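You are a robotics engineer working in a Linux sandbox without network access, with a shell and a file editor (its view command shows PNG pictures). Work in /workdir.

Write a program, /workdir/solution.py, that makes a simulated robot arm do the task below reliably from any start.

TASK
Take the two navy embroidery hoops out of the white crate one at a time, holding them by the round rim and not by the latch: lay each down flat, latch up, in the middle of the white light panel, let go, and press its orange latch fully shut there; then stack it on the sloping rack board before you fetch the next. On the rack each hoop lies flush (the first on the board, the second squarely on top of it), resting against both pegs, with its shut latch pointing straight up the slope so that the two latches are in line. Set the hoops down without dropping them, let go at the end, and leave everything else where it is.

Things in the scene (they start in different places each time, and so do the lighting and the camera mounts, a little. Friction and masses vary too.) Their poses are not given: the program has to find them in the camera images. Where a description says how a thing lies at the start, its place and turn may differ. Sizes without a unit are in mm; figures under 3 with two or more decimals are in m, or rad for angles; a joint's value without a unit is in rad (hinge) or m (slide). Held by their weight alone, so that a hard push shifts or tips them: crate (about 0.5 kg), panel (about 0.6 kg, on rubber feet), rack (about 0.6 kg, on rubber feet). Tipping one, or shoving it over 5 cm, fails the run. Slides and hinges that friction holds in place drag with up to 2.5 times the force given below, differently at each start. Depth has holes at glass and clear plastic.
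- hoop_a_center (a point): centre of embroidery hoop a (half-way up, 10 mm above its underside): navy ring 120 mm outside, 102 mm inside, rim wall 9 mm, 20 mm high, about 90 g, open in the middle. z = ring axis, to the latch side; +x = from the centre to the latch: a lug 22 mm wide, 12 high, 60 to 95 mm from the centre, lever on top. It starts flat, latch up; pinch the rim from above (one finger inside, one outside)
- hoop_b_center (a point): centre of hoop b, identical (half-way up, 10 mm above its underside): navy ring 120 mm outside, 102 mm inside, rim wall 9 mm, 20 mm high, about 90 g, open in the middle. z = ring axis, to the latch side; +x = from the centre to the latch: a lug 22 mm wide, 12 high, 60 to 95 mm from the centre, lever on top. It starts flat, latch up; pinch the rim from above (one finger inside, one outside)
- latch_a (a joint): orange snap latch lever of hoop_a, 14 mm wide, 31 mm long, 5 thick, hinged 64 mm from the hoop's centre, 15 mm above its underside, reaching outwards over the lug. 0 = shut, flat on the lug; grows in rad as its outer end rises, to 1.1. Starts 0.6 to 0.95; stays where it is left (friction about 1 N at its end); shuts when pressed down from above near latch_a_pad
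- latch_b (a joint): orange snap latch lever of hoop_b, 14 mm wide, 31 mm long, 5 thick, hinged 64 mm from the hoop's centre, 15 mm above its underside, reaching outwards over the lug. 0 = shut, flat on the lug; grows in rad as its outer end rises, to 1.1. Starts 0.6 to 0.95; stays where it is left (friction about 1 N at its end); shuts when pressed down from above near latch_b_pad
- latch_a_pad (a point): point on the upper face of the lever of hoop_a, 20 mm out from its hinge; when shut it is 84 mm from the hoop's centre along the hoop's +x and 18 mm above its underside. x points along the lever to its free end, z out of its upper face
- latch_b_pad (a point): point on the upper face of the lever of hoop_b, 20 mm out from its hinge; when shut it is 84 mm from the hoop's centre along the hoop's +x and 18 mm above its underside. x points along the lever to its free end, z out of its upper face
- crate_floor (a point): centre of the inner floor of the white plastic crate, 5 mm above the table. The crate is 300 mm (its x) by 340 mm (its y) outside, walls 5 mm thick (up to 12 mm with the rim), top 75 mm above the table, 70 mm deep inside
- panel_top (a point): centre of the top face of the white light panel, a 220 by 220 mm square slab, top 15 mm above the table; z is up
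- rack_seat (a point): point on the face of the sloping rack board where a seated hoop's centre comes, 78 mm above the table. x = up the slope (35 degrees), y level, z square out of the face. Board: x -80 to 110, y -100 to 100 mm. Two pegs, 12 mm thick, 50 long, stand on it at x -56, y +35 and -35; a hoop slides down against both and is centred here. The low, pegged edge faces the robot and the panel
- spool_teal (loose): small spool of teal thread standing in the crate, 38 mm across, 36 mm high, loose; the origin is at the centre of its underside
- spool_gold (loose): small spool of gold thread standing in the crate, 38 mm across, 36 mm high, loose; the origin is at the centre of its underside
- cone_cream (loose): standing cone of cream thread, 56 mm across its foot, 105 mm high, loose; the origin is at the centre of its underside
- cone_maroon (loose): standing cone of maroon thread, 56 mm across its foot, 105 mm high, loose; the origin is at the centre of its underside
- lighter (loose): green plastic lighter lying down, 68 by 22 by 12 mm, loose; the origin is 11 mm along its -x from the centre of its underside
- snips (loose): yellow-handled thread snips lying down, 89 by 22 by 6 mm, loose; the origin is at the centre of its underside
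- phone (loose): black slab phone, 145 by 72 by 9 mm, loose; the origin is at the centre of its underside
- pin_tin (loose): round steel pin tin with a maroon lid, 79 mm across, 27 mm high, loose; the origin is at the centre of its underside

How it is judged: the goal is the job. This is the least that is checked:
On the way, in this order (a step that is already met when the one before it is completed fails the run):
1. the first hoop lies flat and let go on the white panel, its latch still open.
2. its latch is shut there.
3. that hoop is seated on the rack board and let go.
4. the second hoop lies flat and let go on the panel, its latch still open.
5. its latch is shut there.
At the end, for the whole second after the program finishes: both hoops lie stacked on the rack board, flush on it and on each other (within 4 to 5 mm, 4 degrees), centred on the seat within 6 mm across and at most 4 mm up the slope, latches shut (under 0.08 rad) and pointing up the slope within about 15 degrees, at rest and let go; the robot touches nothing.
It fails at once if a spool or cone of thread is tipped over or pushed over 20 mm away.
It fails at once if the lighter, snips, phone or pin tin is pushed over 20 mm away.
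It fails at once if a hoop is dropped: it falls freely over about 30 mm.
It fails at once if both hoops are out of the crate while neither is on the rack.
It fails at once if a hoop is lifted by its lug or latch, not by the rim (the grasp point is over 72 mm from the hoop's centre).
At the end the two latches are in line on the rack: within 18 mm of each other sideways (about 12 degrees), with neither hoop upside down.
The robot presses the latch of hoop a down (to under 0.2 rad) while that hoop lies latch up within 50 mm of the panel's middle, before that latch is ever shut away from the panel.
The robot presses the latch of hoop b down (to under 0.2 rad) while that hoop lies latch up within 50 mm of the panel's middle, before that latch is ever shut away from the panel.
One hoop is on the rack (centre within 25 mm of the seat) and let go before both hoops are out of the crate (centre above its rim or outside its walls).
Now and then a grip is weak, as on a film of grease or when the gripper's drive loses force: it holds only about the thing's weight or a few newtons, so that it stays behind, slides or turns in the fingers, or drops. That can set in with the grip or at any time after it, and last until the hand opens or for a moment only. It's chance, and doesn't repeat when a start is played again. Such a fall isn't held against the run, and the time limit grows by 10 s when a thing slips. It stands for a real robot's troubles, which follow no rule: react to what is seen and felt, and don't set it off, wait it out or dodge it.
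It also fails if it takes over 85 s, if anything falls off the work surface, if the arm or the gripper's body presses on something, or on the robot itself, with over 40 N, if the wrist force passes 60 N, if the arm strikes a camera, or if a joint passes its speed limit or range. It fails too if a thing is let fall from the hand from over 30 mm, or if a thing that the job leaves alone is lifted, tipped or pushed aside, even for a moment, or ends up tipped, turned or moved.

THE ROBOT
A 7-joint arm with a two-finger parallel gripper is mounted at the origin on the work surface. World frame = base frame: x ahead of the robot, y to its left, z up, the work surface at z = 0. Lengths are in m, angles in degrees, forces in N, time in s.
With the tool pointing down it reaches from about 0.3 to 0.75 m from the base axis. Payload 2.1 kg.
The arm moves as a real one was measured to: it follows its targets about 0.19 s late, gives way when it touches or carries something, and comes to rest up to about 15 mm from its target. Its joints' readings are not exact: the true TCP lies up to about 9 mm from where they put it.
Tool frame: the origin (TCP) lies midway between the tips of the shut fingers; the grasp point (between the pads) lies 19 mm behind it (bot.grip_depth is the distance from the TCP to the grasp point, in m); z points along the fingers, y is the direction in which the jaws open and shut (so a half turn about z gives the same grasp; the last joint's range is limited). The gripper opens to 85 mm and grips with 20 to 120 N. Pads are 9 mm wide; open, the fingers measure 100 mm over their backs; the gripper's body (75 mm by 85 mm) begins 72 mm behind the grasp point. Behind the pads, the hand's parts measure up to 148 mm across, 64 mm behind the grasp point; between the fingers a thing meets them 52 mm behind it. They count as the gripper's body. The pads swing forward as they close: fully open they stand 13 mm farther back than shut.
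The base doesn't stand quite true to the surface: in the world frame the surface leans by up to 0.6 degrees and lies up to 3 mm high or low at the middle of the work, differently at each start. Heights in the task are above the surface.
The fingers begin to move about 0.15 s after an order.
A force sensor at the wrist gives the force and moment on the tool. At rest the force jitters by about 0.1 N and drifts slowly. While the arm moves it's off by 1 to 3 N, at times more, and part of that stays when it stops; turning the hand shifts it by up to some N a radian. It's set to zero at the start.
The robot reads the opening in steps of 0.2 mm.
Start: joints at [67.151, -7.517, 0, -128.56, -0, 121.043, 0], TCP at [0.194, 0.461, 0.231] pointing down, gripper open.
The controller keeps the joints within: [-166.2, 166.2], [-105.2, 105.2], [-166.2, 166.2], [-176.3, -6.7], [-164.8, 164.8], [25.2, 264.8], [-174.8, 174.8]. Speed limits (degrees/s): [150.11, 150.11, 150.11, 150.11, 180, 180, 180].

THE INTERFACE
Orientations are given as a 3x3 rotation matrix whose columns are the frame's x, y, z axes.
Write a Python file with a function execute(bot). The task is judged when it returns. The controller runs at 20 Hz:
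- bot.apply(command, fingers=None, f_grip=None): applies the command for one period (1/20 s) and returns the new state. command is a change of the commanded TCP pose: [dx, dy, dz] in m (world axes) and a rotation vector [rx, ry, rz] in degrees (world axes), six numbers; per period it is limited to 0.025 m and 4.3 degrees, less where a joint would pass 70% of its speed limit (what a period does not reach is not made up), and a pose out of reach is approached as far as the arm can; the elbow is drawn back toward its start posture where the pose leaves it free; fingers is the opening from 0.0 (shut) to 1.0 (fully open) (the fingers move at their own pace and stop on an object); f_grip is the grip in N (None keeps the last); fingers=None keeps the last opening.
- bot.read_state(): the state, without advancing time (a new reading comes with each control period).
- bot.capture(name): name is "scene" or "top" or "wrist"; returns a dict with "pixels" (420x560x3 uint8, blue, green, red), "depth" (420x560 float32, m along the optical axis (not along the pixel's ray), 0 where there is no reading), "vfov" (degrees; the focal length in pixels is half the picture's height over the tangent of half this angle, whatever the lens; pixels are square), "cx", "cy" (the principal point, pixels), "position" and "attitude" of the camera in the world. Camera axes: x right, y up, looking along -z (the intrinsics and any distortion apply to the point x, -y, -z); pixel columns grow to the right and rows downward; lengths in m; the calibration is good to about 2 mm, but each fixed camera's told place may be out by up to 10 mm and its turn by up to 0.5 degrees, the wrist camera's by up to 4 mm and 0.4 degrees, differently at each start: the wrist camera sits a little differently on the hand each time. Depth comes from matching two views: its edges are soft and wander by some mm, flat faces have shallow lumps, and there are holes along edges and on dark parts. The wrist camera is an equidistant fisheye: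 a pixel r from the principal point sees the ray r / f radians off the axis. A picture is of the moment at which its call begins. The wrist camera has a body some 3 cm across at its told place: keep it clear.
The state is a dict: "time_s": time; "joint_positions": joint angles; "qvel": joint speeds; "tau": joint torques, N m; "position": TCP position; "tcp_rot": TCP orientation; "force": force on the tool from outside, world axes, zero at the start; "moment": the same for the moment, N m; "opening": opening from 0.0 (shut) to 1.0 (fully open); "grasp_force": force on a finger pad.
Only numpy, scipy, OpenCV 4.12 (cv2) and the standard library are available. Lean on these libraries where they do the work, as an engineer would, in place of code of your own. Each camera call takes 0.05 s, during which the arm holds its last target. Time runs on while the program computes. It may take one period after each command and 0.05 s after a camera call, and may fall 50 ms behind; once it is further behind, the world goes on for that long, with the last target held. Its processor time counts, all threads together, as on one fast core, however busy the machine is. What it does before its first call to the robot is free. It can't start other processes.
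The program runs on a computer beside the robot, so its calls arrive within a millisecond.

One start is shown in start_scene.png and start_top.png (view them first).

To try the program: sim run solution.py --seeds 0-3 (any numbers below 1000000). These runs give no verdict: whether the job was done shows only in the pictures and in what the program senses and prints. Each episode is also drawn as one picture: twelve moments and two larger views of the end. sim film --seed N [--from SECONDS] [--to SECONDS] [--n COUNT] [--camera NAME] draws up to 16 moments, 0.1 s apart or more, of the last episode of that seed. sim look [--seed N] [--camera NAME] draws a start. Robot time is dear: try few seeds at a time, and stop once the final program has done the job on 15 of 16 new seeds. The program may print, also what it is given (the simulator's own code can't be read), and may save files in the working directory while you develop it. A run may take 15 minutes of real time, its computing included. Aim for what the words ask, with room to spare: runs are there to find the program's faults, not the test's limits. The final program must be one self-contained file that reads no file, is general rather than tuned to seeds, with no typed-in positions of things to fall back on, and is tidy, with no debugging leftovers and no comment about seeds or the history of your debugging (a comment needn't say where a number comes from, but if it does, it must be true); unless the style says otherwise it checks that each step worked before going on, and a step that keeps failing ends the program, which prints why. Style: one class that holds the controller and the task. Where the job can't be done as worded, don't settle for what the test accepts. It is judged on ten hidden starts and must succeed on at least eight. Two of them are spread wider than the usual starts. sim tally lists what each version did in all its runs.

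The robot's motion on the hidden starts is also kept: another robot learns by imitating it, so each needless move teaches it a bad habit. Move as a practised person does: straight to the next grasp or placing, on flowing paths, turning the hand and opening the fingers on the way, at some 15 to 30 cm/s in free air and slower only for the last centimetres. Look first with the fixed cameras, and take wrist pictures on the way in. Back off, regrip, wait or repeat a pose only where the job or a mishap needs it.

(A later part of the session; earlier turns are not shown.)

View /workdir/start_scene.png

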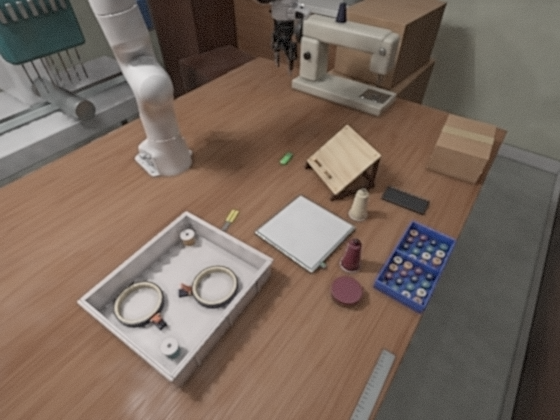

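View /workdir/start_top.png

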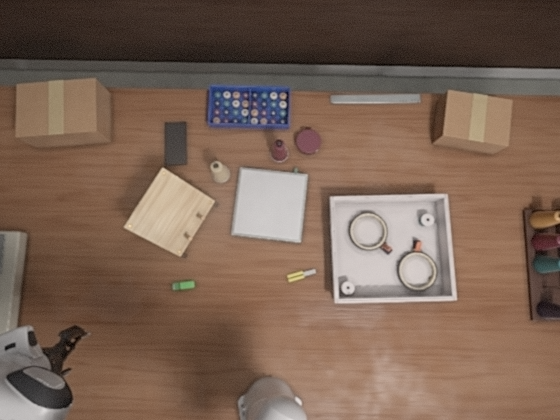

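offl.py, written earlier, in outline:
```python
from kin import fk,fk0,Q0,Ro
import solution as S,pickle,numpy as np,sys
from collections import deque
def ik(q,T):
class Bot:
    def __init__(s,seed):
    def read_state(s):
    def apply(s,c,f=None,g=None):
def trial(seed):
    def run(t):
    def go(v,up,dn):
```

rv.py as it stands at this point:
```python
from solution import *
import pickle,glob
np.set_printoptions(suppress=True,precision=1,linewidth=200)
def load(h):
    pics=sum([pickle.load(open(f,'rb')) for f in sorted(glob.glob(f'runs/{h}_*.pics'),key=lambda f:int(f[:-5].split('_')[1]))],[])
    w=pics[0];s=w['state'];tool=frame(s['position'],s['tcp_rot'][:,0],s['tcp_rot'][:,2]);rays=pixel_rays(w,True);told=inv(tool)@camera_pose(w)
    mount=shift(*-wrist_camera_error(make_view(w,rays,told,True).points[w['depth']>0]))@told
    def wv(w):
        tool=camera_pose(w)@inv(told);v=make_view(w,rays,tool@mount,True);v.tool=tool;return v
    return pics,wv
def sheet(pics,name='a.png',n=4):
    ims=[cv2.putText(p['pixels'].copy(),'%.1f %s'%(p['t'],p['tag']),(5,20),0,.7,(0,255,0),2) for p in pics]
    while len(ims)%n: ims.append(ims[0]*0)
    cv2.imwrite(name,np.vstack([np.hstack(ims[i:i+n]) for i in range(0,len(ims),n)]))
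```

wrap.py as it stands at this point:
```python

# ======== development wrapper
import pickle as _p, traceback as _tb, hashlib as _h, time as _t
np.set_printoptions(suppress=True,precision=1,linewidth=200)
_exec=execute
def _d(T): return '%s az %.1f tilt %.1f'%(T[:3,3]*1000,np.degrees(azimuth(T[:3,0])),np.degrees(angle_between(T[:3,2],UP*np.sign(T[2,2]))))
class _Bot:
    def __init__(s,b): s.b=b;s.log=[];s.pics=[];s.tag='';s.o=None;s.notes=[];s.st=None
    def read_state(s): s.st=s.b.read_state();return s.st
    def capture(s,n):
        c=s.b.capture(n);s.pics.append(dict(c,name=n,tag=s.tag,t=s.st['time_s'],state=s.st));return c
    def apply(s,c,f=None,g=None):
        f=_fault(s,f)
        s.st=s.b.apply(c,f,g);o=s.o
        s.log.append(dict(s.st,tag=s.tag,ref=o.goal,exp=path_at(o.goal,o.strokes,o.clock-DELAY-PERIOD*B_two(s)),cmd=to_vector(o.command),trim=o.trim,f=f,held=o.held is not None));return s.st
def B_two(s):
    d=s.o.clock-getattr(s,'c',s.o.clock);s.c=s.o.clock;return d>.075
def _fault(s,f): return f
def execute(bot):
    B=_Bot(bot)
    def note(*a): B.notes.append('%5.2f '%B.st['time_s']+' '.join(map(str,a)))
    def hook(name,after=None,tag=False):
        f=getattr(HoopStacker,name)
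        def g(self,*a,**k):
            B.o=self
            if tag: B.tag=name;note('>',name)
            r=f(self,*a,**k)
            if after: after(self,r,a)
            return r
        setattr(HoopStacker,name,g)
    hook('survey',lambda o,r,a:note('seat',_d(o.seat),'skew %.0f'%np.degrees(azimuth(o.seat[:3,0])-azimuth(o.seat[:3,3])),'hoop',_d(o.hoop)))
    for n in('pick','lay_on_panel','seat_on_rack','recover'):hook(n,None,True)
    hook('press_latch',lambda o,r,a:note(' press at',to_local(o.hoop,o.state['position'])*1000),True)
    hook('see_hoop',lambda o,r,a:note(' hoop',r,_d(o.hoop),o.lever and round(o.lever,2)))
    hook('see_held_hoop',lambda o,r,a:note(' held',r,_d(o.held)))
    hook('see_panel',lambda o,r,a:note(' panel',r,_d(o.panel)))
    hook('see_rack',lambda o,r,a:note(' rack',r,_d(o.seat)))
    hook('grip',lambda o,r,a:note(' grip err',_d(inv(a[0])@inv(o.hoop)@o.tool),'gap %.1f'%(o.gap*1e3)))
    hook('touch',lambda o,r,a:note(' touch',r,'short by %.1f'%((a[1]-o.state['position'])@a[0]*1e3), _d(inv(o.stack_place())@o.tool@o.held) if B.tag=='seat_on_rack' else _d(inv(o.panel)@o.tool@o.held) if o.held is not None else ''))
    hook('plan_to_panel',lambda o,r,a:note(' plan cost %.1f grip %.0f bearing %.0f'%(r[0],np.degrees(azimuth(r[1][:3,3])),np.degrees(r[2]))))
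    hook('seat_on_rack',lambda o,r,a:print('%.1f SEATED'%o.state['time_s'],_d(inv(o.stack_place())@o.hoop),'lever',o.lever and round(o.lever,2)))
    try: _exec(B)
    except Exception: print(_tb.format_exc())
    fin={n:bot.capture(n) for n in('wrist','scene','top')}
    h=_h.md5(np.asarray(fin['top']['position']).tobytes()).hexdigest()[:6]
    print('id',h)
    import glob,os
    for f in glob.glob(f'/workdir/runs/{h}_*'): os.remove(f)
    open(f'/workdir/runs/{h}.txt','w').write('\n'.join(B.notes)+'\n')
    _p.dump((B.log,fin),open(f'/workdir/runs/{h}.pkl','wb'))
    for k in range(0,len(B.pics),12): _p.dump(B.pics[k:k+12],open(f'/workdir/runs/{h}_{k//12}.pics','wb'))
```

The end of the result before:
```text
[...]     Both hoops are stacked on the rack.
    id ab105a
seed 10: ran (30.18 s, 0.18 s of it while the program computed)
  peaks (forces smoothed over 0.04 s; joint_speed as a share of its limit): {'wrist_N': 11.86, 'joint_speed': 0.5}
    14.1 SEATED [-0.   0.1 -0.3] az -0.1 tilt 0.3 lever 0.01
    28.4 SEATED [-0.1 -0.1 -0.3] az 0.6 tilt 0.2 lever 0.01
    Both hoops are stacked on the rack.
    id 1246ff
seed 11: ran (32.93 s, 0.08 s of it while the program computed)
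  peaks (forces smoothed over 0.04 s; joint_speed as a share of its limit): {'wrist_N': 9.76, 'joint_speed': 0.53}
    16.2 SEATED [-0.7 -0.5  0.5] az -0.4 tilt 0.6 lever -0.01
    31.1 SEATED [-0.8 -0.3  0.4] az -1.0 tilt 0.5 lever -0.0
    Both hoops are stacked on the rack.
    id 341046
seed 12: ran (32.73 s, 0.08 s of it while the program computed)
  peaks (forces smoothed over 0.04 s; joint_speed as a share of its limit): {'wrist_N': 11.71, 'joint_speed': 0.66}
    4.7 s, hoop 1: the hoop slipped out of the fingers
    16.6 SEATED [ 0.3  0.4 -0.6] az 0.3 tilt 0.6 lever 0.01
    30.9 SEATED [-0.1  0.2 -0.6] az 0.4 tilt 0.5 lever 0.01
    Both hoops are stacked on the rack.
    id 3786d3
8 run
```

```bash
cd /workdir; cat > audit.py <<'E'
import sys,pickle,numpy as np,re
from scipy import ndimage as ni
for h in sys.argv[1:]:
    L,_=pickle.load(open(f'runs/{h}.pkl','rb'));txt=open(f'runs/{h}.txt').read().split('\n')
    t=np.array([l['time_s'] for l in L]);F=np.array([l['force'] for l in L]);P=np.array([l['position'] for l in L]);X=np.array([l['exp'][:3] for l in L])
    ev=[(float(x.split()[0]),x) for x in txt if ' touch ' in x or 'grip err' in x]
    free=np.ones(len(t),bool)
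    for e,x in ev: free&=~((t>e-(.9 if x.rstrip().split()[-2]=='by' else .35 if 'touch' in x else .1))&(t<e+.35))
    d=np.linalg.norm(F-ni.median_filter(F,(21,1)),axis=1);e=np.linalg.norm(P-X,axis=1)*1e3
    v=np.r_[0,np.linalg.norm(np.diff(P,axis=0),axis=1)/np.diff(t)]
    g=np.array([[float(y) for y in re.search(r'\[(.*?)\]',x).group(1).split()] for _,x in ev if 'grip err' in x])
    pr=np.array([[float(y) for y in re.search(r'\[(.*?)\]',x).group(1).split()] for x in txt if 'press at' in x])
    Q=np.array([l['joint_positions'] for l in L])
    print(h,'knocks',[(round(a,1),round(b,1)) for a,b in zip(t[free&(d>4.5)].tolist(),d[free&(d>4.5)].tolist())],'err max %.1f@%.1f rms %.1f vmax %.2f'%(e[free].max(),t[free][e[free].argmax()],np.sqrt((e[free]**2).mean()),v.max()),'grip',abs(g).max(0),'press y',abs(pr[:,1]).max() if len(pr) else '','q5 %.0f q7 %.0f'%(abs(Q[:,4]).max(),abs(Q[:,6]).max()),'miss',sum(' False' in x for x in txt))
E
python3 audit.py 0ad4a8 b2a472 b37b61 642be9 ab105a 1246ff 341046 3786d3; python3 plot.py 3786d3 0 32; ls pics | tail -3; sim film --seed 10 --from 3 --to 15 --n 16
```

View /workdir/p.png

```text
0ad4a8 knocks [(3.3, 4.7)] err max 13.3@15.6 rms 2.8 vmax 0.31 grip [0.7 1.  0.7] press y 1.0 q5 95 q7 163 miss 1
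b2a472 knocks [] err max 13.9@5.6 rms 2.6 vmax 0.33 grip [0.8 0.7 0.5] press y 1.3 q5 101 q7 53 miss 0
b37b61 knocks [] err max 11.9@14.7 rms 2.2 vmax 0.35 grip [0.6 1.  0.9] press y 0.9 q5 84 q7 73 miss 0
642be9 knocks [] err max 10.2@14.6 rms 2.1 vmax 0.32 grip [0.3 1.  0.5] press y 1.0 q5 114 q7 136 miss 0
ab105a knocks [] err max 11.7@14.2 rms 2.0 vmax 0.32 grip [0.8 1.  0.8] press y 0.8 q5 92 q7 62 miss 2
1246ff knocks [] err max 11.5@14.2 rms 2.1 vmax 0.32 grip [0.4 0.6 0.9] press y 0.7 q5 88 q7 89 miss 0
341046 knocks [] err max 4.9@21.9 rms 2.0 vmax 0.33 grip [0.8 1.  0.7] press y 1.1 q5 112 q7 116 miss 0
3786d3 knocks [] err max 8.2@14.5 rms 2.3 vmax 0.36 grip [1.1 1.2 0.8] press y 1.0 q5 103 q7 82 miss 0
film_31_7.png
film_31_8.png
film_31_9.png
picture: /workdir/pics/part_0_10.png
```

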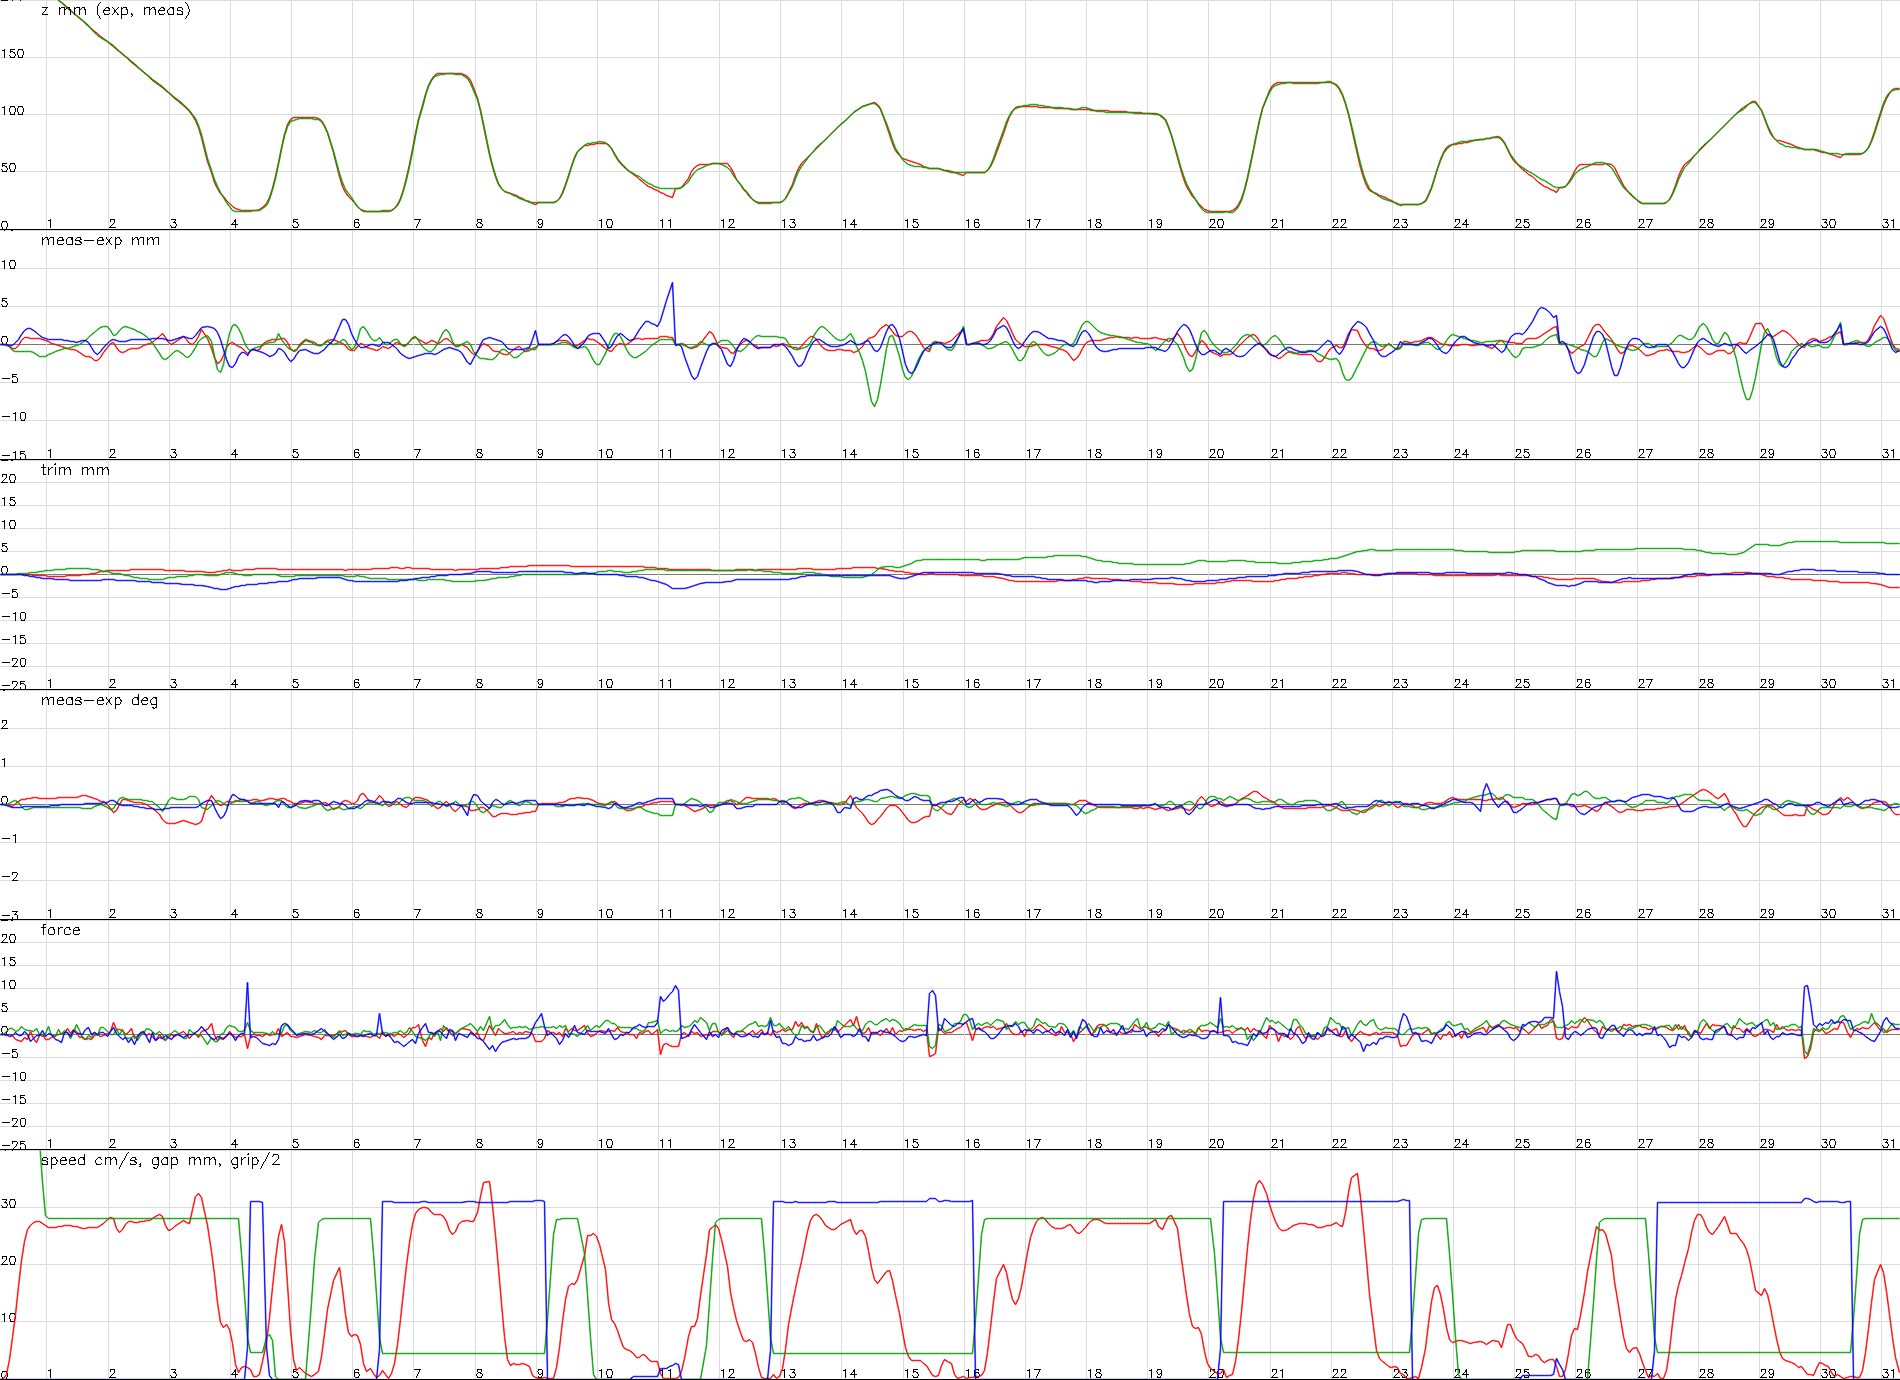

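View /workdir/pics/part_0_10.png

```bash
cd /workdir; python3 plot.py b2a472 3 16; python3 -c "
import pickle,numpy as np
np.set_printoptions(suppress=True,precision=0,linewidth=200)
for h,a,b in (('0ad4a8',0,5),('3786d3',13.8,15.1)):
  L,_=pickle.load(open(f'runs/{h}.pkl','rb'))
  for l in L[::(4 if a==0 else 1)]:
    if a<l['time_s']<b: print('%.2f'%l['time_s'],l['joint_positions'],l['qvel'],np.degrees(l['exp'][5]).round(),(l['position']-l['exp'][:3])*1e3)
"; head -8 runs/0ad4a8.txt
```

View /workdir/p.png

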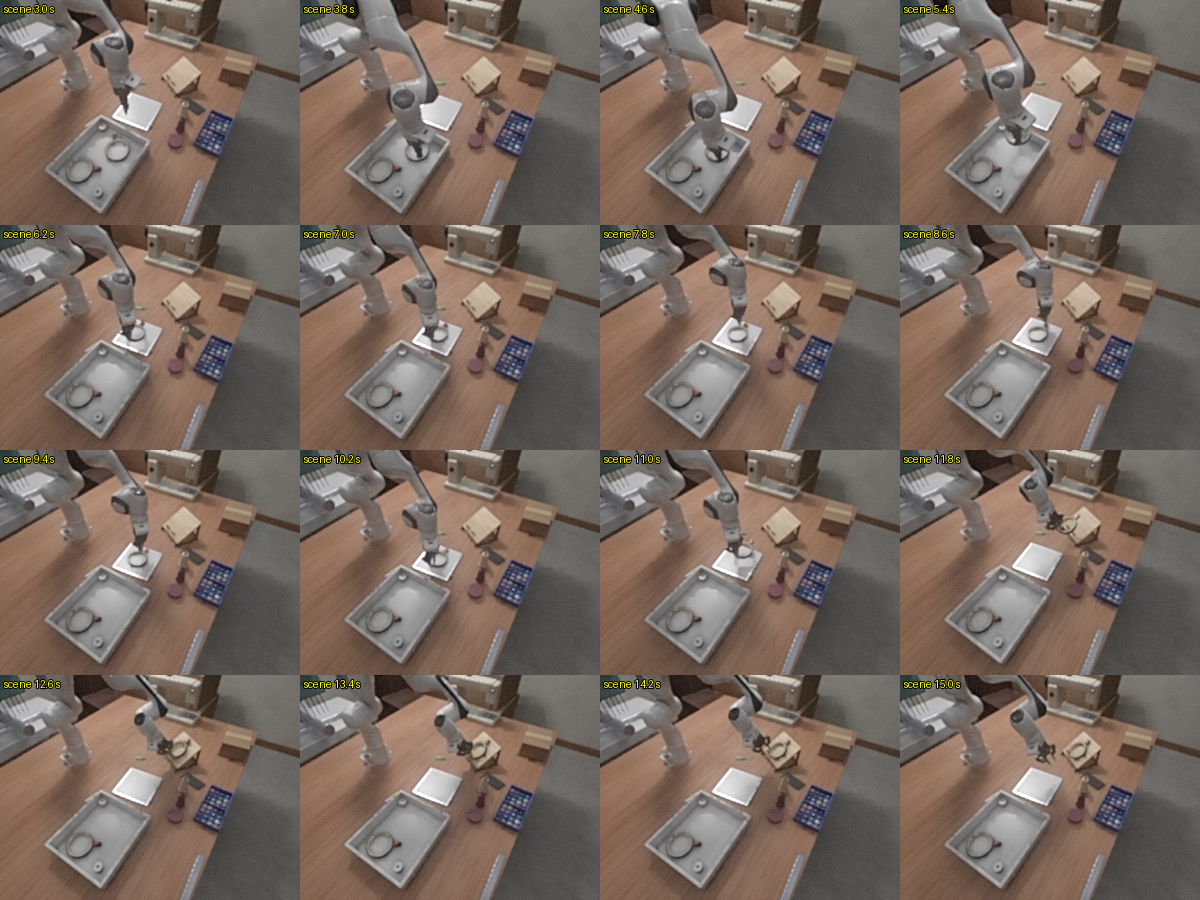

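```text
0.27 [  67.   -7.    0. -129.   -0.  121.   -0.] [ 0. -0. -0. -0.  0. -0.  0.] 67.0 [0. 0. 0.]
0.47 [  67.   -8.   -0. -129.   -0.  121.   -1.] [ -3. -11.  -5. -13.  -0.   2. -13.] 67.0 [-1. -1. -0.]
0.67 [  66.  -12.   -2. -134.   -1.  122.   -6.] [-10. -24. -15. -30.  -6.   8. -36.] 70.0 [ 1. -1.  2.]
0.87 [  63.  -16.   -6. -140.   -2.  124.  -14.] [-13. -19. -18. -27.  -8.   8. -42.] 73.0 [ 1. -1.  2.]
1.07 [  61.  -19.   -9. -145.   -4.  126.  -23.] [-16. -12. -19. -18. -10.   7. -45.] 77.0 [ 0. -1.  1.]
1.27 [  57.  -21.  -13. -148.   -6.  127.  -32.] [-18.  -7. -20. -12. -11.   7. -47.] 80.0 [-1. -1.  1.]
1.47 [  53.  -22.  -17. -150.   -8.  128.  -41.] [-20.  -3. -19.  -9. -10.   7. -48.] 83.0 [-1. -0.  1.]
1.67 [  49.  -22.  -21. -151.  -10.  130.  -51.] [-21.  -0. -18.  -6.  -9.   7. -48.] 87.0 [-1.  0.  0.]
1.87 [  45.  -22.  -25. -152.  -12.  131.  -61.] [-20.   3. -19.  -3.  -8.   8. -49.] 90.0 [-2.  1.  1.]
2.07 [  41.  -21.  -28. -152.  -13.  133.  -71.] [-20.  12. -17.   2.  -3.  10. -52.] 94.0 [-2.  2. -1.]
2.27 [  37.  -18.  -32. -151.  -13.  135.  -82.] [-20.  15. -17.   8.   0.   8. -55.] 97.0 [ 0.  2. -0.]
2.47 [  33.  -15.  -36. -149.  -12.  136.  -93.] [-16.  17. -18.   8.  13.   7. -61.] 101.0 [-0.  1.  0.]
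2.67 [  30.  -11.  -39. -147.  -10.  138. -105.] [-20.  21. -13.  11.  15.   8. -61.] 104.0 [0. 2. 0.]
2.87 [  26.   -6.  -41. -145.   -6.  139. -118.] [-23.  27.  -7.  16.  25.   7. -67.] 107.0 [0. 2. 0.]
3.12 [  19.    2.  -41. -139.    2.  140. -136.] [-30.  39.   2.  28.  36.   1. -70.] 112.0 [ 0. -1.  1.]
3.32 [  12.   10.  -38. -133.    9.  141. -148.] [-48.  53.  30.  38.  43.   8. -65.] 115.0 [ 0. -1.  4.]
3.57 [   0.   22.  -30. -127.   19.  144. -161.] [-28.  24.  23.   4.  19.  18. -25.] 117.0 [ 1. -3.  2.]
3.77 [  -2.   24.  -27. -127.   20.  147. -163.] [-4.  6. 10. -1. -2.  8.  0.] 119.0 [-3. -3. -4.]
3.97 [  -4.   24.  -25. -127.   19.  148. -163.] [-6. -1.  5.  0. -4. -0.  0.] 119.0 [ 2.  3. -1.]
4.17 [  -5.   24.  -24. -127.   18.  148. -162.] [-8. -2.  8.  0. -6.  0.  4.] 119.0 [-1. -1. -1.]
4.37 [  -7.   23.  -22. -127.   17.  148. -161.] [-6. -8.  5. -2. -9. -4.  7.] 119.0 [ 0.  1. -1.]
4.57 [  -7.   20.  -22. -128.   13.  145. -158.] [ -2. -30.   0.  -1. -27. -24.  20.] 119.0 [ 1.  2. -2.]
4.77 [  -8.   14.  -22. -128.    8.  140. -155.] [ -4. -24.   1.  -0. -18. -21.  14.] 119.0 [-0.  2. -2.]
4.97 [  -8.   11.  -21. -128.    6.  138. -149.] [ 0. -8. 11. -5. -7.  0. 51.] 116.0 [-0.  1. -1.]
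13.83 [  13.   12.    8. -133.   21.  152.   15.] [  7. -18.  18. -27.  49.  27.  -0.] -12.0 [-1.  1. -0.]
13.88 [  14.   11.    9. -134.   23.  153.   15.] [  8. -17.  19. -25.  52.  27.  -0.] -13.0 [-1.  1. -0.]
13.93 [  14.   10.    9. -135.   26.  155.   15.] [  8. -16.  20. -23.  54.  26.  -1.] -14.0 [-1.  1. -0.]
13.98 [  14.    9.   10. -136.   29.  156.   15.] [  9. -15.  20. -21.  59.  25. -10.] -15.0 [-1.  1. -0.]
14.03 [  15.    8.   11. -137.   32.  157.   14.] [ 10. -14.  20. -19.  64.  25. -14.] -16.0 [-1.  1. -0.]
14.13 [  16.    7.   14. -139.   39.  160.   12.] [ 14. -11.  21. -16.  74.  26. -21.] -18.0 [-1.  1.  0.]
14.18 [  17.    7.   15. -140.   42.  161.   12.] [ 13. -10.  19. -13.  65.  23. -17.] -19.0 [-1.  1.  0.]
14.23 [  17.    6.   16. -140.   46.  162.   10.] [ 13.  -7.  22. -11.  84.  26. -30.] -20.0 [-1. -0. -0.]
14.28 [  18.    6.   17. -141.   51.  164.    9.] [ 14.  -4.  24.  -8. 101.  28. -47.] -21.0 [-1. -1. -0.]
14.33 [  19.    6.   18. -141.   56.  165.    6.] [ 13.  -1.  25.  -4. 113.  27. -62.] -22.0 [-0. -2.  0.]
14.38 [  19.    6.   19. -141.   62.  166.    2.] [ 12.  -0.  24.  -0. 119.  23. -71.] -23.0 [ 0. -3.  0.]
14.43 [  20.    6.   20. -141.   68.  167.   -1.] [ 12.   0.  20.   1. 116.  20. -73.] -24.0 [ 1. -5.  0.]
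14.48 [  21.    6.   21. -141.   73.  168.   -5.] [ 12.   4.  15.   6. 102.  16. -66.] -24.0 [ 1. -7. -0.]
14.53 [  21.    6.   22. -141.   78.  169.   -8.] [ 12.  12.  10.  13.  83.  13. -55.] -25.0 [ 1. -8. -1.]
14.58 [  22.    7.   22. -140.   82.  170.  -10.] [ 13.  21.   5.  20.  64.  13. -46.] -26.0 [ 2. -7. -1.]
14.63 [  22.    8.   22. -139.   85.  170.  -12.] [ 13.  30.   1.  26.  51.  13. -41.] -26.0 [ 2. -5. -0.]
14.73 [  24.   12.   22. -136.   90.  172.  -17.] [ 10.  39.   0.  32.  49.  14. -51.] -26.0 [ 3. -1.  2.]
14.78 [  24.   14.   22. -134.   92.  172.  -19.] [  7.  37.  -0.  29.  42.  12. -46.] -26.0 [2. 1. 2.]
14.83 [  24.   16.   22. -133.   94.  173.  -22.] [  7.  31.  -4.  25.  46.  10. -50.] -26.0 [2. 1. 3.]
14.88 [  25.   17.   22. -132.   96.  173.  -24.] [  8.  24.  -8.  18.  38.   5. -43.] -26.0 [1. 0. 2.]
14.93 [  25.   18.   22. -131.   98.  173.  -26.] [  8.  16. -10.  12.  23.   3. -28.] -26.0 [ 1. -2.  1.]
14.98 [  26.   19.   21. -130.   98.  173.  -27.] [  8.  10. -10.   7.   6.   0.  -9.] -26.0 [ 1. -3. -1.]
15.03 [  26.   19.   21. -130.   98.  173.  -27.] [  9.   7. -11.   5.   0.  -0.   0.] -26.0 [ 1. -4. -3.]
15.08 [  26.   19.   20. -130.   98.  173.  -27.] [ 11.   6. -10.   5.   0.   0.  -0.] -26.0 [ 2. -5. -4.]
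 0.00  plan cost 4.4 grip 135 bearing 135
 0.00  plan cost 5.1 grip -120 bearing 0
 0.00 seat [518.5 392.8  77.4] az 64.4 tilt 35.5 skew 27 hoop [ 420.  -294.    -2.1] az -107.6 tilt 0.5
 0.00  plan cost 4.4 grip 135 bearing 135
 0.00 > pick
 3.07  hoop True [ 428.2 -302.4    4.1] az -107.6 tilt 0.4 None
 3.42  hoop True [ 425.4 -303.7    4.2] az -105.8 tilt 0.3 0.89
 4.17  grip err [-0.5 -0.9  0.7] az -0.0 tilt 0.1 gap 5.4
```

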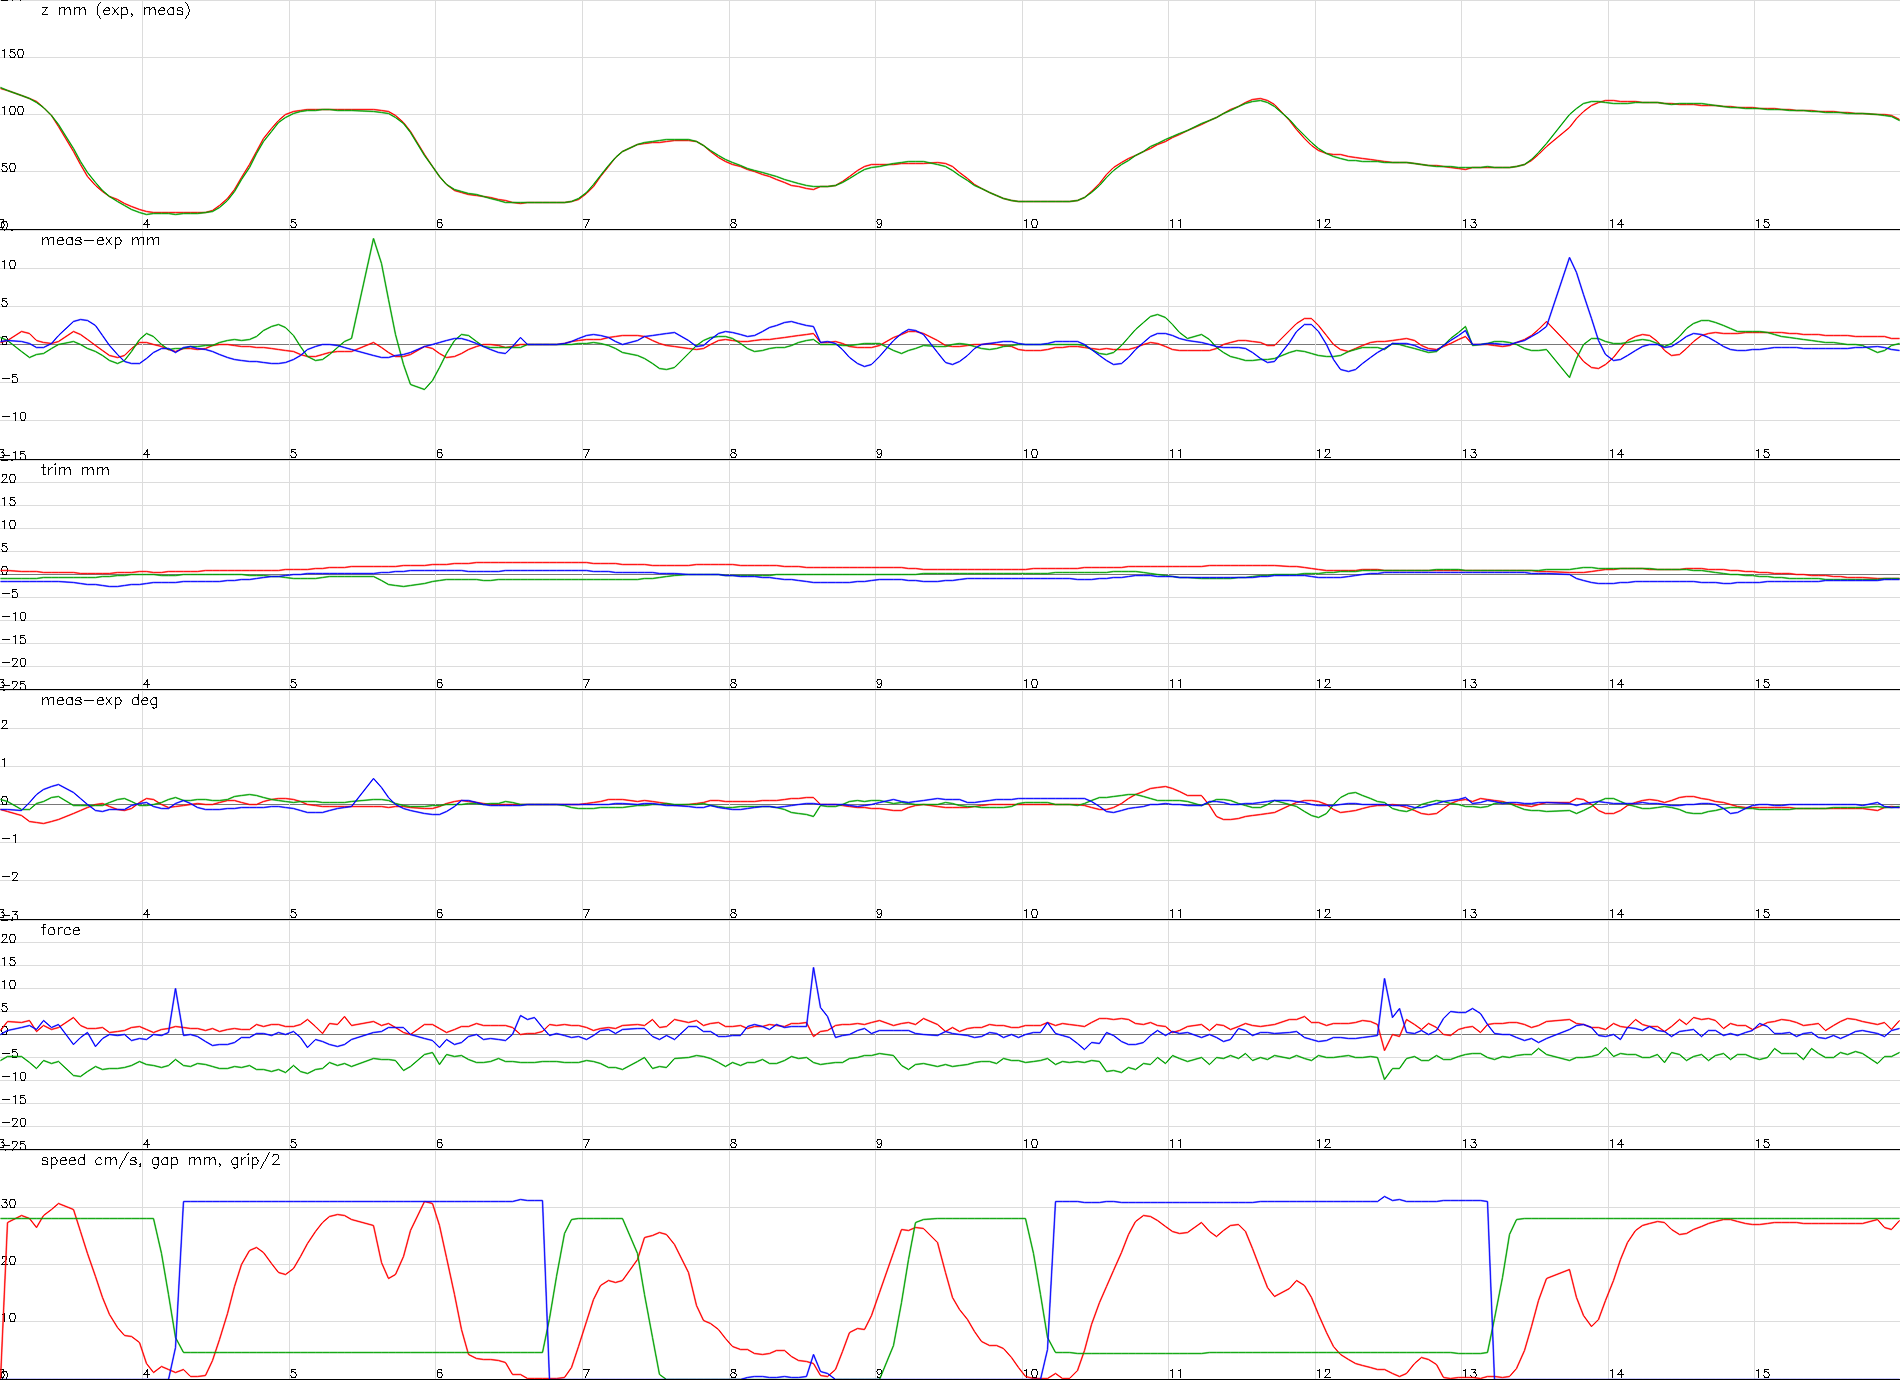

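```bash
cd /workdir; cat > t8.py <<'E'
from offl import *
import re
from rv import load
import cProfile,pstats
pics,wv=load('b2a472')
p=pics[4];v=wv(p);r=S.find_hoop(v,v.tool,.2,S.shift(9,9,9))
pr=cProfile.Profile();pr.enable()
for i in range(10): v=wv(p);S.find_hoop(v,r[0],.08,S.shift(9,9,9))
pr.disable();st=pstats.Stats(pr)
for k,x in sorted(st.stats.items(),key=lambda kv:-kv[1][3])[:10]: print(k[2],'%.1f'%(x[3]*100))
for h in '0ad4a8 b2a472 b37b61 642be9 ab105a 1246ff 341046 3786d3 4d0b15 d8777f'.split():
    L,_=pickle.load(open(f'runs/{h}.pkl','rb'));l=[l for l in L if l['tag']=='seat_on_rack'][0]
    x=[x for x in open(f'runs/{h}.txt') if ' rack True' in x][-1];pos=np.array(re.search(r'\[(.*?)\]',x).group(1).split(),float)/1e3;az=np.radians(float(x.split('az')[1].split()[0]))
    U=S.heading(az);seat=S.frame(pos,U,S.UP*np.cos(S.RACK_SLOPE)-U*np.sin(S.RACK_SLOPE));skew=az-S.azimuth(pos);out=[]
    for th,sp in((22,.27),(22,.21),(28,.27),(28,.21),(34,.27),(34,.21)):
        g=S.rim_grip(np.pi,-1,np.clip(.57*(np.radians(th)-skew),0,np.radians(14)))
        T=S.frame(l['position'],l['tcp_rot'][:,0],-S.UP);T=S.frame(l['position'],-T[:3,1],S.UP)@S.shift(.0555,0,-.0045)@g
        q=np.radians(l['joint_positions'])
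        for i in range(5):q=ik(q,T)
        a=S.to_vector(T);b=S.to_vector(seat@S.shift(.014,0,.069)@g);c=S.to_vector(seat@S.shift(.006,0,.009)@g)
        s1=S.make_stroke(S.move_by([0,0,.03]),0);s2=S.make_stroke(b-a-s1.delta,.05,speed=sp);s3=S.make_stroke(c-b,s2.end-.35);Q=[q]
        for w in S.path_at(c,[s1,s2,s3],np.arange(0,s3.end,.05)): Q.append(ik(Q[-1],S.to_frame(w)))
        out.append(np.degrees(abs(np.diff(Q,axis=0))[:,4:].max())*20)
    print(h,'skew %.0f'%np.degrees(skew),np.array(out))
E
OMP_NUM_THREADS=1 python3 t8.py
```

```text
find_hoop 16.8
find_latch 5.4
refine_ring 4.8
inner 4.4
least_squares 4.4
wv 3.8
make_view 3.7
trf 3.7
trf_no_bounds 3.6
seam_pixels 3.5
0ad4a8 skew 28 [77.6 62.6 77.4 62.4 74.1 59.4]
b2a472 skew 29 [96.1 75.7 96.1 75.7 88.  69.6]
b37b61 skew 41 [66.8 52.5 66.8 52.5 66.8 52.5]
642be9 skew 13 [90.1 76.2 81.1 67.2 74.4 61. ]
ab105a skew 24 [72.  56.5 63.3 49.7 54.4 42.7]
1246ff skew 28 [65.5 52.5 65.4 52.4 62.3 49.9]
341046 skew 23 [69.2 57.9 60.9 49.6 53.3 42.8]
3786d3 skew 19 [93.8 79.  85.6 71.  79.3 65.3]
4d0b15 skew 12 [83.  72.5 80.2 68.8 77.3 65.4]
d8777f skew 22 [89.3 73.9 83.6 68.4 79.  64.2]
```

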